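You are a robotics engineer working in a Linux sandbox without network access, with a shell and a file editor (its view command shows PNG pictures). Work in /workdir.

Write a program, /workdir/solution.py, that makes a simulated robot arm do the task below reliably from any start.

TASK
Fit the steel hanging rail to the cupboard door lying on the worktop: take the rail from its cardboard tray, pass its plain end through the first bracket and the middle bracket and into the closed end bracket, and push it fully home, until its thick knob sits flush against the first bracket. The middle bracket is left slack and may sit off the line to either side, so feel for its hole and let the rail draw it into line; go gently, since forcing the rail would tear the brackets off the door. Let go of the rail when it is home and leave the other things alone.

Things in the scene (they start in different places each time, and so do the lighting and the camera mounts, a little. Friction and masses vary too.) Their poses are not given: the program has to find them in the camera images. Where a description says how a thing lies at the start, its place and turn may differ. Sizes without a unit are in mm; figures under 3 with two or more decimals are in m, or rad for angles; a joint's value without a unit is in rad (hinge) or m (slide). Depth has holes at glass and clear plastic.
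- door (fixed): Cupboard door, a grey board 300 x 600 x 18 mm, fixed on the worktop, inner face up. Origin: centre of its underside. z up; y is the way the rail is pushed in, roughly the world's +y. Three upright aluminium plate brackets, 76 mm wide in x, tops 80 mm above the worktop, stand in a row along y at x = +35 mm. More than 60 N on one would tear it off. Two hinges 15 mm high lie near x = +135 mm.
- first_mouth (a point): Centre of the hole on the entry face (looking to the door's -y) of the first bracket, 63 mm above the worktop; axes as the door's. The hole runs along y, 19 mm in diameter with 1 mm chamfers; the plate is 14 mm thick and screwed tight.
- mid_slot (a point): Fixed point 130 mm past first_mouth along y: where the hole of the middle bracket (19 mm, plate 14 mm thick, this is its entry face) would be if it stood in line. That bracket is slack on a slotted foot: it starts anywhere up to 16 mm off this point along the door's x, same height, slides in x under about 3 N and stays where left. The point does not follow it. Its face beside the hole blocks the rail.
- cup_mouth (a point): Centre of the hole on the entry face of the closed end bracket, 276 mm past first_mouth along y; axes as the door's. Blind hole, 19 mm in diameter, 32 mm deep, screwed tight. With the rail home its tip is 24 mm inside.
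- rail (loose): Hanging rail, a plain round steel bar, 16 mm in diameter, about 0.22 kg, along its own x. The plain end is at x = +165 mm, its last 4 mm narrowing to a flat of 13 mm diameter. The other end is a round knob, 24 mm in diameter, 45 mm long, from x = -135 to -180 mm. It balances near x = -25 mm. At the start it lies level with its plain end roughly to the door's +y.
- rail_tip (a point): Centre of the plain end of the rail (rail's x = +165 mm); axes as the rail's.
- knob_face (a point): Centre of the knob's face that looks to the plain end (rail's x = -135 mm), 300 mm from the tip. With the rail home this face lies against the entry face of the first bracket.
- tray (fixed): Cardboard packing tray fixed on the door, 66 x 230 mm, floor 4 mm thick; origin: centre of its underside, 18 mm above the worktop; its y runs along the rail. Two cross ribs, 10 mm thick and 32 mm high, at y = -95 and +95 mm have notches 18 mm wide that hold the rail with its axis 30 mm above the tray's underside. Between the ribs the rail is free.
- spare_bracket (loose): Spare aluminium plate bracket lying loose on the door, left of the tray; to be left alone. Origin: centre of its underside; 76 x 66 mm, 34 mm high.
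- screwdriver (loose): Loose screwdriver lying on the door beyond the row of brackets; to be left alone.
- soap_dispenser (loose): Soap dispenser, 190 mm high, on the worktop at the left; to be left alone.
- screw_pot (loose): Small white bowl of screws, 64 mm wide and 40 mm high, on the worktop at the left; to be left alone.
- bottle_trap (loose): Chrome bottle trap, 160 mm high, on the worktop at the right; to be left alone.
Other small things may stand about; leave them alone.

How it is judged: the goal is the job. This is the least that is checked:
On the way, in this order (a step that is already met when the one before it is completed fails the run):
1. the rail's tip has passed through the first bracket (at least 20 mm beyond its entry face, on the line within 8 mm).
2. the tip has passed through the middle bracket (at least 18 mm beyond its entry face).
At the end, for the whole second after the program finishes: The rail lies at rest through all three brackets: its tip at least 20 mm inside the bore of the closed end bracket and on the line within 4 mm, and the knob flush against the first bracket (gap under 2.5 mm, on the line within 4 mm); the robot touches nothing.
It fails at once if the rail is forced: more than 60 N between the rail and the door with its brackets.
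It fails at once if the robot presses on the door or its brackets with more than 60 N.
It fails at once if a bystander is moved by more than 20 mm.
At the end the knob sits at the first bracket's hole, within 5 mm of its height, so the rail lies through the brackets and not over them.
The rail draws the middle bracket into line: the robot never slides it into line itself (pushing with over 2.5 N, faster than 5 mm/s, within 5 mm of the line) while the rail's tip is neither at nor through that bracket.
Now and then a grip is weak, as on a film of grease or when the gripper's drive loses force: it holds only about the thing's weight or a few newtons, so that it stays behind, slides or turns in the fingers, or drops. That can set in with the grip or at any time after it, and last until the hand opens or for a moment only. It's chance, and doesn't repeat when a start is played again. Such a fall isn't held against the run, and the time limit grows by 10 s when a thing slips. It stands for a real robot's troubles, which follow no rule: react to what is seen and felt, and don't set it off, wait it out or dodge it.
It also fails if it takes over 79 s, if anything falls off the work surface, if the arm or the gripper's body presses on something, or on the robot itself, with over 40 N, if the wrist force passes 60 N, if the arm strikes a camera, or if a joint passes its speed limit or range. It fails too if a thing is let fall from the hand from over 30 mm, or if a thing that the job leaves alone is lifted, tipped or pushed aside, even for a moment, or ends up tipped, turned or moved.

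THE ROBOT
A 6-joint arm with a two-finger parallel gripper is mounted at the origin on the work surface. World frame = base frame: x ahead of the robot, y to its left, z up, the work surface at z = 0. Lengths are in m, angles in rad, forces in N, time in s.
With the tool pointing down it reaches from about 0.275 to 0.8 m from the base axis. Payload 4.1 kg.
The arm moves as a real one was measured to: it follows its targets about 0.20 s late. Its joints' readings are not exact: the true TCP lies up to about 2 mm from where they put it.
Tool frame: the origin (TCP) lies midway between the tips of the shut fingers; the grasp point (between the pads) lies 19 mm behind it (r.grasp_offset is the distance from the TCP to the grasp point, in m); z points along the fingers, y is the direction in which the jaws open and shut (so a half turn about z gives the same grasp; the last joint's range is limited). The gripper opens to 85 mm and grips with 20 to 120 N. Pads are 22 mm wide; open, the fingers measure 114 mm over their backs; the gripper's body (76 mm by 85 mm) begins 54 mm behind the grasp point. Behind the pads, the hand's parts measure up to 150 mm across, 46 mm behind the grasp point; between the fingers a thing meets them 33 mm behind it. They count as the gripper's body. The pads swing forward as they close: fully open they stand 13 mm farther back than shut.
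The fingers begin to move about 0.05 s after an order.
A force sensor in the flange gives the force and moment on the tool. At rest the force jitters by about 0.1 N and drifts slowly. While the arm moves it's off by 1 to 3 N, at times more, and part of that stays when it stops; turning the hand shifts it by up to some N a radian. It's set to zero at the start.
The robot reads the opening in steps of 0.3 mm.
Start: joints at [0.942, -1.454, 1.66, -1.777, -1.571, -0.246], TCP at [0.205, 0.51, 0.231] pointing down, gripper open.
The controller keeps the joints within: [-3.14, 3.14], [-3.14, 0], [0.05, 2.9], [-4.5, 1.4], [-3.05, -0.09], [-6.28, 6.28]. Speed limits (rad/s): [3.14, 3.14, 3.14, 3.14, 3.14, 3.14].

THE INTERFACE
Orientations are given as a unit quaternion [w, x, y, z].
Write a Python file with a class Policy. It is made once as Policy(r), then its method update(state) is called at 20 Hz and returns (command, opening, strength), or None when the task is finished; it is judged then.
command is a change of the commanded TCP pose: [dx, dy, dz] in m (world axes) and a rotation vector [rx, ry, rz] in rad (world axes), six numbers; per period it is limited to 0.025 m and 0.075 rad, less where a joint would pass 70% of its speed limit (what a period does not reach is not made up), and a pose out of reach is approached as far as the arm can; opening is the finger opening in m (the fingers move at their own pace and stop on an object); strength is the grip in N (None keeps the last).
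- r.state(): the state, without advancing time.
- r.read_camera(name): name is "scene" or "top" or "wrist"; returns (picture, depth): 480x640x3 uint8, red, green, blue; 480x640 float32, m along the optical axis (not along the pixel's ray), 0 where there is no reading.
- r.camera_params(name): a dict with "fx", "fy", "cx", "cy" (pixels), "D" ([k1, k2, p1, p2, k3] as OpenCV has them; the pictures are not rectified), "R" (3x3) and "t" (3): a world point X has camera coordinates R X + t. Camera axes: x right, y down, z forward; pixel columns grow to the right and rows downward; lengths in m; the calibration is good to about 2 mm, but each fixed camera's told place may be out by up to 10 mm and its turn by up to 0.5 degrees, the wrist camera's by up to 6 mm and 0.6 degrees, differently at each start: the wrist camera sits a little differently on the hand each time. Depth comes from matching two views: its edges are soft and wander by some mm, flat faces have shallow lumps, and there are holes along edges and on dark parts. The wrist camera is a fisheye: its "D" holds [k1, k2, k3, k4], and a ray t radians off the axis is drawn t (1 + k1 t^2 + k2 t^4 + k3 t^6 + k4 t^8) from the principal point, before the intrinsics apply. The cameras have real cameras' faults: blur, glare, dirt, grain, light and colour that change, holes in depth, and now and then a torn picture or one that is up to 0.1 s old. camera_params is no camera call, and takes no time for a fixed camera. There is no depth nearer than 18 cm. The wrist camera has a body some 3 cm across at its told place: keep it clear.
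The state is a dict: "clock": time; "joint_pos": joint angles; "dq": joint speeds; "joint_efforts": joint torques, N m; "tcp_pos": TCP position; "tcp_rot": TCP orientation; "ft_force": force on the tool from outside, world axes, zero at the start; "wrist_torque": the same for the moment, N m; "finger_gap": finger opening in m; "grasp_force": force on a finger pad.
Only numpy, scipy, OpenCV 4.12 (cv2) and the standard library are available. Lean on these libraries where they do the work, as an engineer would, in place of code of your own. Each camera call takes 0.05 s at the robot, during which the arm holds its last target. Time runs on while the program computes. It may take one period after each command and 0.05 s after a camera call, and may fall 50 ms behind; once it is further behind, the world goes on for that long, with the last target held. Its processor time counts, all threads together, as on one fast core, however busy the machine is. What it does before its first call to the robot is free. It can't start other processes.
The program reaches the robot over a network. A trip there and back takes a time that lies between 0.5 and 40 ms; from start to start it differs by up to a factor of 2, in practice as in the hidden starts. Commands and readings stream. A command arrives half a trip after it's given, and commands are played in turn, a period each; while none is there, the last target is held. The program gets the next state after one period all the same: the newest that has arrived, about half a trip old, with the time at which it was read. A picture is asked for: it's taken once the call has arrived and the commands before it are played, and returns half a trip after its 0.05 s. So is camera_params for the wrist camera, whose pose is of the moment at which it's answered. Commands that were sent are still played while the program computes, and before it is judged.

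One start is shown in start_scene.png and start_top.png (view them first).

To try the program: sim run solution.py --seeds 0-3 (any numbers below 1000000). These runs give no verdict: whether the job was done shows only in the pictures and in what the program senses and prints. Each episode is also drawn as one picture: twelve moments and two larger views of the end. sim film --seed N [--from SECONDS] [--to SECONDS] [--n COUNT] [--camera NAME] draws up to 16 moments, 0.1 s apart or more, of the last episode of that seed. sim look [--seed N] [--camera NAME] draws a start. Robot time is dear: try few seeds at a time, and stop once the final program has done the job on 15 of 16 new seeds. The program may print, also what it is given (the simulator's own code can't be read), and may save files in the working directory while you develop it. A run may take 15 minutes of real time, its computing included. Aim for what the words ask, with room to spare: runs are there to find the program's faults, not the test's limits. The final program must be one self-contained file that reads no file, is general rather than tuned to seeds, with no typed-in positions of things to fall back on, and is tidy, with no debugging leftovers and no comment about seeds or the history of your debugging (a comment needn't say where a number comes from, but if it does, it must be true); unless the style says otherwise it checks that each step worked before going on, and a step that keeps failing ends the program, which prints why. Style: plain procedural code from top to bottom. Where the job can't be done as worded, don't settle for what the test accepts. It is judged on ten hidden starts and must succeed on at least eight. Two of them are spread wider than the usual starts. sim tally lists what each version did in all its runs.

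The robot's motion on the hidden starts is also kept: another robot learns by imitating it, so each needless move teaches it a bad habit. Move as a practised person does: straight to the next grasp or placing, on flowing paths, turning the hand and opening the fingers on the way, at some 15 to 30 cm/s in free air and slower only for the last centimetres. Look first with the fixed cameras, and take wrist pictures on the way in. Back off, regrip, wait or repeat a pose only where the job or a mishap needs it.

View /workdir/start_scene.png

View /workdir/start_top.png

```bash
cd /workdir; ls -la; sim --help; sim run --help; sim look --help; sim film --help; nproc; python3 -c "import cv2,scipy,numpy;print(cv2.__version__)"; python3 -c "import matplotlib"
```

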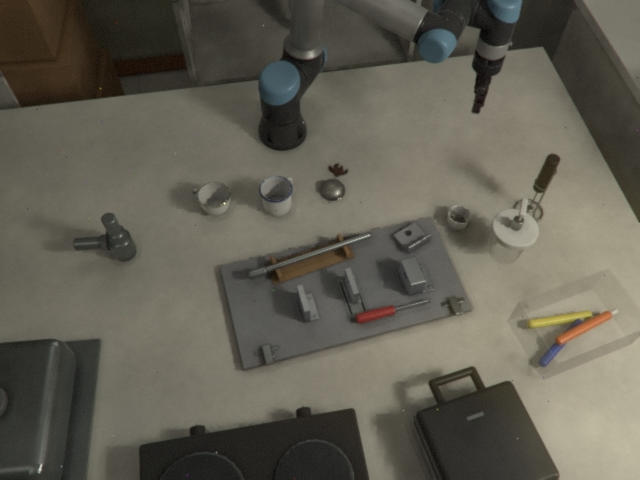

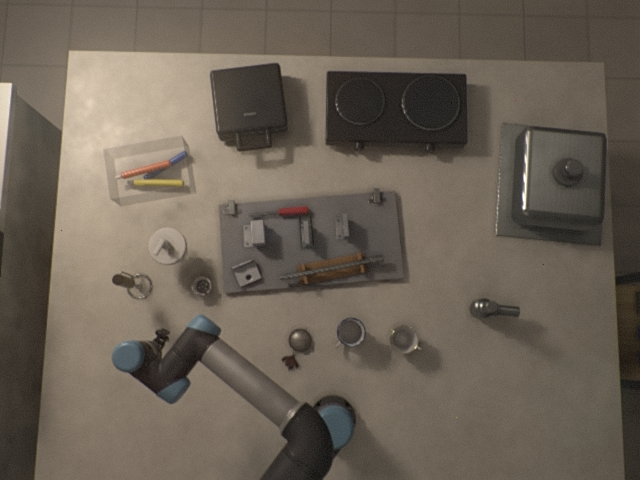

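```text
total 764
drwxr-xr-x  3 agent agent   4096 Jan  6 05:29 .
drwxr-xr-x 23 root  root    4096 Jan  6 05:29 ..
drwxr-xr-x  2 agent agent   4096 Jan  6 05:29 pics
-rw-r--r--  1 agent agent 363378 Jan  1  1970 start_scene.png
-rw-r--r--  1 agent agent 402798 Jan  1  1970 start_top.png
usage: sim [-h] {run,look,film,tally} ...

positional arguments:
  {run,look,film,tally}

options:
  -h, --help            show this help message and exit
usage: sim run [-h] [--seeds SEEDS] [--film] program

positional arguments:
  program

options:
  -h, --help     show this help message and exit
  --seeds SEEDS
  --film
usage: sim look [-h] [--seed SEED] [--camera CAMERA]

options:
  -h, --help       show this help message and exit
  --seed SEED
  --camera CAMERA
usage: sim film [-h] [--seed SEED] [--from START] [--to STOP] [--n N]
                [--camera CAMERA]

options:
  -h, --help       show this help message and exit
  --seed SEED
  --from START
  --to STOP
  --n N
  --camera CAMERA
4
4.12.0
Traceback (most recent call last):
  File "<string>", line 1, in <module>
    import matplotlib
ModuleNotFoundError: No module named 'matplotlib'
```

```bash
cd /workdir; mkdir -p data; cat > cap.py <<'E'
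import numpy as np, pickle, os, glob
class Policy:
    def __init__(s,r):
        s.r=r
        d={'state':r.state()}
        for n in ['top','scene','wrist']:
            d[n]=[r.read_camera(n) for _ in range(3)]
            d[n+'_p']=r.camera_params(n)
        print(d['state'],d['top_p'],d['scene_p'],d['wrist_p'],r.grasp_offset, [a for a in dir(r) if a[0]!='_'])
        import time
        k='%.0f'%(d['top_p']['t'][0]*1e6)
        print('key',k)
        pickle.dump(d,open('data/cap_%s.pkl'%k,'wb'))
    def update(s,st): return None
E
time sim run cap.py --seeds 0-5; ls data pics
```

```text
seed 0: ran (1.84 s)
  peaks (forces smoothed over 0.04 s; joint_speed as a share of its limit): {'wrist_N': 0.02, 'joint_speed': 0.0}
  printed:
    {'clock': 0.0, 'joint_pos': array([ 0.94188 , -1.453512,  1.660032, -1.777296, -1.5708  , -0.246156]), 'dq': array([ 0.00156816, -0.00041109, -0.0027647 , -0.00120638, -0.00166526,
           -0.00033552]), 'joint_efforts': array([ 4.78415757e-02, -2.76895734e+01, -2.26718738e+01, -2.57547715e+00,
           -7.79932526e-03,  2.29568034e-02]), 'tcp_pos': array([0.20542   , 0.51016656, 0.23129665]), 'tcp_rot': array([ 5.19118362e-06,  8.28698519e-01,  5.59695243e-01, -8.92857039e-06]), 'ft_force': array([0., 0., 0.]), 'wrist_torque': array([-6.51874967e-05, -9.17208904e-04,  5.54829205e-04]), 'grasp_force': 0.0, 'finger_gap': 0.08526} {'fx': 608.5333333333333, 'fy': 608.5333333333333, 'cx': 325.76666666666665, 'cy': 255.5, 'D': array([-0.0007,  0.    ,  0.    ,  0.    ,  0.    ]), 'R': array([[-1.01753445e-02, -9.99948230e-01, -2.27488928e-05],
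           [-9.91520370e-01,  1.00925311e-02, -1.29558856e-01],
           [ 1.29552379e-01, -1.29575000e-03, -9.91571733e-01]]), 't': array([0.02985235, 0.5200896 , 1.96479127])} {'fx': 608.5333333333333, 'fy': 608.5333333333333, 'cx': 325.76666666666665, 'cy': 255.5, 'D': array([-0.0007,  0.    ,  0.    ,  0.    ,  0.    ]), 'R': array([[ 0.18747687,  0.98224656,  0.00664167],
           [ 0.84638961, -0.15810779, -0.5085534 ],
           [-0.49847473,  0.10096344, -0.86100483]]), 't': array([-0.1369281 , -0.37977668,  1.90815103])} {'fx': 419.3, 'fy': 419.0, 'cx': 319.5, 'cy': 239.5, 'D': array([-0.012,  0.   ,  0.   ,  0.   ]), 'R': array([[ 9.27855461e-01, -3.72939303e-01,  7.21087321e-04],
           [-3.57805250e-01, -8.89654087e-01,  2.83709373e-01],
           [-1.05164858e-01, -2.63499300e-01, -9.58910043e-01]]), 't': array([-0.01504339,  0.48971839,  0.53400151])} 0.0187 ['PlanningError', 'camera_params', 'grasp_offset', 'read_camera', 'state']
    key 29852
seed 1: ran (1.87 s)
  peaks (forces smoothed over 0.04 s; joint_speed as a share of its limit): {'wrist_N': 0.02, 'joint_speed': 0.0}
  printed:
    {'clock': 0.0, 'joint_pos': array([ 0.941904, -1.453488,  1.660008, -1.77732 , -1.570788, -0.246084]), 'dq': array([-0.00020139,  0.00083631, -0.00238729, -0.00024789,  0.00325883,
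            0.00189724]), 'joint_efforts': array([  0.0602812 , -27.76479574, -22.64348224,  -2.56695813,
             0.05559023,   0.05343048]), 'tcp_pos': array([0.20541492, 0.51018692, 0.23129786]), 'tcp_rot': array([-4.54011697e-06,  8.28711951e-01,  5.59675354e-01,  3.07123973e-07]), 'ft_force': array([0., 0., 0.]), 'wrist_torque': array([0.01063097, 0.00708691, 0.00400587]), 'grasp_force': 0.0, 'finger_gap': 0.08526} {'fx': 608.5333333333333, 'fy': 608.5333333333333, 'cx': 325.76666666666665, 'cy': 255.5, 'D': array([-0.0007,  0.    ,  0.    ,  0.    ,  0.    ]), 'R': array([[-0.01988119, -0.99977067, -0.00795856],
           [-0.99067613,  0.02077217, -0.13464516],
           [ 0.1347796 ,  0.00520745, -0.99086192]]), 't': array([0.06015621, 0.50974414, 1.98250071])} {'fx': 608.5333333333333, 'fy': 608.5333333333333, 'cx': 325.76666666666665, 'cy': 255.5, 'D': array([-0.0007,  0.    ,  0.    ,  0.    ,  0.    ]), 'R': array([[ 0.21767874,  0.97598611,  0.00819059],
           [ 0.83627338, -0.18217786, -0.51716348],
           [-0.50325223,  0.11942507, -0.85584744]]), 't': array([-0.16000532, -0.38629608,  1.87762697])} {'fx': 419.3, 'fy': 419.0, 'cx': 319.5, 'cy': 239.5, 'D': array([-0.012,  0.   ,  0.   ,  0.   ]), 'R': array([[ 9.27855436e-01, -3.72939364e-01,  7.21035690e-04],
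           [-3.57805277e-01, -8.89654026e-01,  2.83709531e-01],
           [-1.05164980e-01, -2.63499421e-01, -9.58909997e-01]]), 't': array([-0.01503848,  0.48971764,  0.53400615])} 0.0187 ['PlanningError', 'camera_params', 'grasp_offset', 'read_camera', 'state']
    key 60156
seed 2: ran (1.85 s)
  peaks (forces smoothed over 0.04 s; joint_speed as a share of its limit): {'wrist_N': 0.02, 'joint_speed': 0.0}
  printed:
    {'clock': 0.0, 'joint_pos': array([ 0.94194 , -1.453488,  1.66002 , -1.777296, -1.570824, -0.246072]), 'dq': array([-0.00052049, -0.00076134,  0.0014251 ,  0.00078187,  0.00201893,
           -0.00221709]), 'joint_efforts': array([ 4.80476511e-02, -2.78153610e+01, -2.26741155e+01, -2.57662072e+00,
           -2.59419267e-03, -4.13102390e-02]), 'tcp_pos': array([0.20539816, 0.51017978, 0.23128965]), 'tcp_rot': array([ 1.85185141e-05,  8.28705235e-01,  5.59685298e-01, -1.04771954e-05]), 'ft_force': array([0., 0., 0.]), 'wrist_torque': array([-0.0001632 ,  0.00154445,  0.00116466]), 'grasp_force': 0.0, 'finger_gap': 0.08526} {'fx': 608.5333333333333, 'fy': 608.5333333333333, 'cx': 325.76666666666665, 'cy': 255.5, 'D': array([-0.0007,  0.    ,  0.    ,  0.    ,  0.    ]), 'R': array([[ 0.0138861 , -0.99978681,  0.015281  ],
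           [-0.99066398, -0.01582895, -0.13540431],
           [ 0.13561733, -0.0132581 , -0.99067258]]), 't': array([0.01951167, 0.52907951, 1.99050094])} {'fx': 608.5333333333333, 'fy': 608.5333333333333, 'cx': 325.76666666666665, 'cy': 255.5, 'D': array([-0.0007,  0.    ,  0.    ,  0.    ,  0.    ]), 'R': array([[ 0.18636399,  0.98245805, -0.00668181],
           [ 0.84548935, -0.16383876, -0.50823678],
           [-0.50041606,  0.08906764, -0.86119146]]), 't': array([-0.12882629, -0.40269728,  1.90205059])} {'fx': 419.3, 'fy': 419.0, 'cx': 319.5, 'cy': 239.5, 'D': array([-0.012,  0.   ,  0.   ,  0.   ]), 'R': array([[ 9.27855432e-01, -3.72939374e-01,  7.21041072e-04],
           [-3.57805299e-01, -8.89654049e-01,  2.83709430e-01],
           [-1.05164940e-01, -2.63499328e-01, -9.58910027e-01]]), 't': array([-0.01503949,  0.48970732,  0.53401215])} 0.0187 ['PlanningError', 'camera_params', 'grasp_offset', 'read_camera', 'state']
    key 19512
seed 3: ran (1.81 s)
  peaks (forces smoothed over 0.04 s; joint_speed as a share of its limit): {'wrist_N': 0.02, 'joint_speed': 0.0}
  printed:
    {'clock': 0.0, 'joint_pos': array([ 0.941916, -1.453488,  1.659996, -1.777296, -1.570764, -0.246096]), 'dq': array([-9.41903951e-04,  1.66376266e-03,  7.78941362e-05,  1.29125085e-03,
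           -3.71076058e-05, -1.61617317e-03]), 'joint_efforts': array([ 3.57671949e-05, -2.79003157e+01, -2.26870389e+01, -2.51226379e+00,
            2.44753347e-02, -8.21524549e-03]), 'tcp_pos': array([0.20540213, 0.51019137, 0.23130126]), 'tcp_rot': array([-1.37755621e-05,  8.28705235e-01,  5.59685298e-01, -9.42460518e-06]), 'ft_force': array([0., 0., 0.]), 'wrist_torque': array([-0.00836917,  0.00131084,  0.00638003]), 'grasp_force': 0.0, 'finger_gap': 0.08526} {'fx': 608.5333333333333, 'fy': 608.5333333333333, 'cx': 325.76666666666665, 'cy': 255.5, 'D': array([-0.0007,  0.    ,  0.    ,  0.    ,  0.    ]), 'R': array([[ 2.34395109e-02, -9.99725202e-01,  3.32066786e-04],
           [-9.93112260e-01, -2.33226033e-02, -1.14822013e-01],
           [ 1.14798205e-01,  2.36159223e-03, -9.93386025e-01]]), 't': array([0.03078808, 0.50015196, 1.99914677])} {'fx': 608.5333333333333, 'fy': 608.5333333333333, 'cx': 325.76666666666665, 'cy': 255.5, 'D': array([-0.0007,  0.    ,  0.    ,  0.    ,  0.    ]), 'R': array([[ 0.18915032,  0.98193383, -0.00530123],
           [ 0.84598588, -0.16569873, -0.5068055 ],
           [-0.49852787,  0.09137766, -0.86204413]]), 't': array([-0.12034503, -0.407664  ,  1.90397693])} {'fx': 419.3, 'fy': 419.0, 'cx': 319.5, 'cy': 239.5, 'D': array([-0.012,  0.   ,  0.   ,  0.   ]), 'R': array([[ 9.27855472e-01, -3.72939276e-01,  7.21024409e-04],
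           [-3.57805214e-01, -8.89654121e-01,  2.83709313e-01],
           [-1.05164884e-01, -2.63499225e-01, -9.58910061e-01]]), 't': array([-0.01504269,  0.48971633,  0.53400344])} 0.0187 ['PlanningError', 'camera_params', 'grasp_offset', 'read_camera', 'state']
    key 30788
seed 4: ran (1.82 s)
  peaks (forces smoothed over 0.04 s; joint_speed as a share of its limit): {'wrist_N': 0.02, 'joint_speed': 0.0}
  printed:
    {'clock': 0.0, 'joint_pos': array([ 0.941904, -1.453488,  1.660008, -1.777284, -1.570788, -0.246108]), 'dq': array([ 8.88558672e-06,  9.91175557e-04, -9.29992509e-04, -1.28360127e-03,
           -7.12657412e-04,  2.73177398e-04]), 'joint_efforts': array([  0.03804355, -27.85986941, -22.68729586,  -2.55387227,
            -0.05389567,  -0.03137985]), 'tcp_pos': array([0.20540913, 0.51017896, 0.23129426]), 'tcp_rot': array([ 1.59649153e-06,  8.28705235e-01,  5.59685298e-01, -1.66144669e-05]), 'ft_force': array([0., 0., 0.]), 'wrist_torque': array([ 0.00148463, -0.00277674,  0.01299381]), 'grasp_force': 0.0, 'finger_gap': 0.08526} {'fx': 608.5333333333333, 'fy': 608.5333333333333, 'cx': 325.76666666666665, 'cy': 255.5, 'D': array([-0.0007,  0.    ,  0.    ,  0.    ,  0.    ]), 'R': array([[ 0.00932026, -0.99992486, -0.00796232],
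           [-0.99069126, -0.00815216, -0.13588365],
           [ 0.13580853,  0.00915467, -0.99069281]]), 't': array([0.03950409, 0.5153712 , 1.98325184])} {'fx': 608.5333333333333, 'fy': 608.5333333333333, 'cx': 325.76666666666665, 'cy': 255.5, 'D': array([-0.0007,  0.    ,  0.    ,  0.    ,  0.    ]), 'R': array([[ 0.19180466,  0.98141662, -0.00569076],
           [ 0.83458911, -0.16615468, -0.5252177 ],
           [-0.51640293,  0.09598975, -0.85094887]]), 't': array([-0.14620714, -0.35834882,  1.91101462])} {'fx': 419.3, 'fy': 419.0, 'cx': 319.5, 'cy': 239.5, 'D': array([-0.012,  0.   ,  0.   ,  0.   ]), 'R': array([[ 9.27855478e-01, -3.72939261e-01,  7.21099067e-04],
           [-3.57805215e-01, -8.89654109e-01,  2.83709348e-01],
           [-1.05164826e-01, -2.63499286e-01, -9.58910051e-01]]), 't': array([-0.01503597,  0.48972032,  0.53400671])} 0.0187 ['PlanningError', 'camera_params', 'grasp_offset', 'read_camera', 'state']
    key 39504
seed 5: ran (1.85 s)
  peaks (forces smoothed over 0.04 s; joint_speed as a share of its limit): {'wrist_N': 0.02, 'joint_speed': 0.0}
  printed:
    {'clock': 0.0, 'joint_pos': array([ 0.941916, -1.453512,  1.660008, -1.777332, -1.570788, -0.246132]), 'dq': array([ 0.00098389,  0.00308584, -0.00144968, -0.0024253 ,  0.00125706,
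           -0.00037575]), 'joint_efforts': array([ 4.37176933e-02, -2.79650059e+01, -2.27447526e+01, -2.52743264e+00,
           -6.92919151e-02,  2.67176908e-02]), 'tcp_pos': array([0.20540976, 0.51019071, 0.23131186]), 'tcp_rot': array([-1.06766147e-05,  8.28695161e-01,  5.59700215e-01,  1.72288879e-05]), 'ft_force': array([0., 0., 0.]), 'wrist_torque': array([-0.01250512, -0.00439819, -0.00106686]), 'grasp_force': 0.0, 'finger_gap': 0.08526} {'fx': 608.5333333333333, 'fy': 608.5333333333333, 'cx': 325.76666666666665, 'cy': 255.5, 'D': array([-0.0007,  0.    ,  0.    ,  0.    ,  0.    ]), 'R': array([[-0.01882436, -0.9997825 ,  0.00897756],
           [-0.99159848,  0.01751944, -0.12816208],
           [ 0.12797692, -0.01131471, -0.9917126 ]]), 't': array([0.0363117 , 0.5074344 , 1.97565167])} {'fx': 608.5333333333333, 'fy': 608.5333333333333, 'cx': 325.76666666666665, 'cy': 255.5, 'D': array([-0.0007,  0.    ,  0.    ,  0.    ,  0.    ]), 'R': array([[ 0.17853371,  0.98390109,  0.00802213],
           [ 0.84880986, -0.14988691, -0.50700664],
           [-0.49764197,  0.09732704, -0.86190482]]), 't': array([-0.11894847, -0.40064181,  1.89937833])} {'fx': 419.3, 'fy': 419.0, 'cx': 319.5, 'cy': 239.5, 'D': array([-0.012,  0.   ,  0.   ,  0.   ]), 'R': array([[ 9.27855414e-01, -3.72939420e-01,  7.21037260e-04],
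           [-3.57805372e-01, -8.89654108e-01,  2.83709153e-01],
           [-1.05164853e-01, -2.63499065e-01, -9.58910109e-01]]), 't': array([-0.01504279,  0.48970793,  0.53400888])} 0.0187 ['PlanningError', 'camera_params', 'grasp_offset', 'read_camera', 'state']
    key 36312
6 run
data:
cap_19512.pkl
cap_29852.pkl
cap_30788.pkl
cap_36312.pkl
cap_39504.pkl
cap_60156.pkl

pics:

real	0m14.242s
user	0m0.016s
sys	0m0.012s
```

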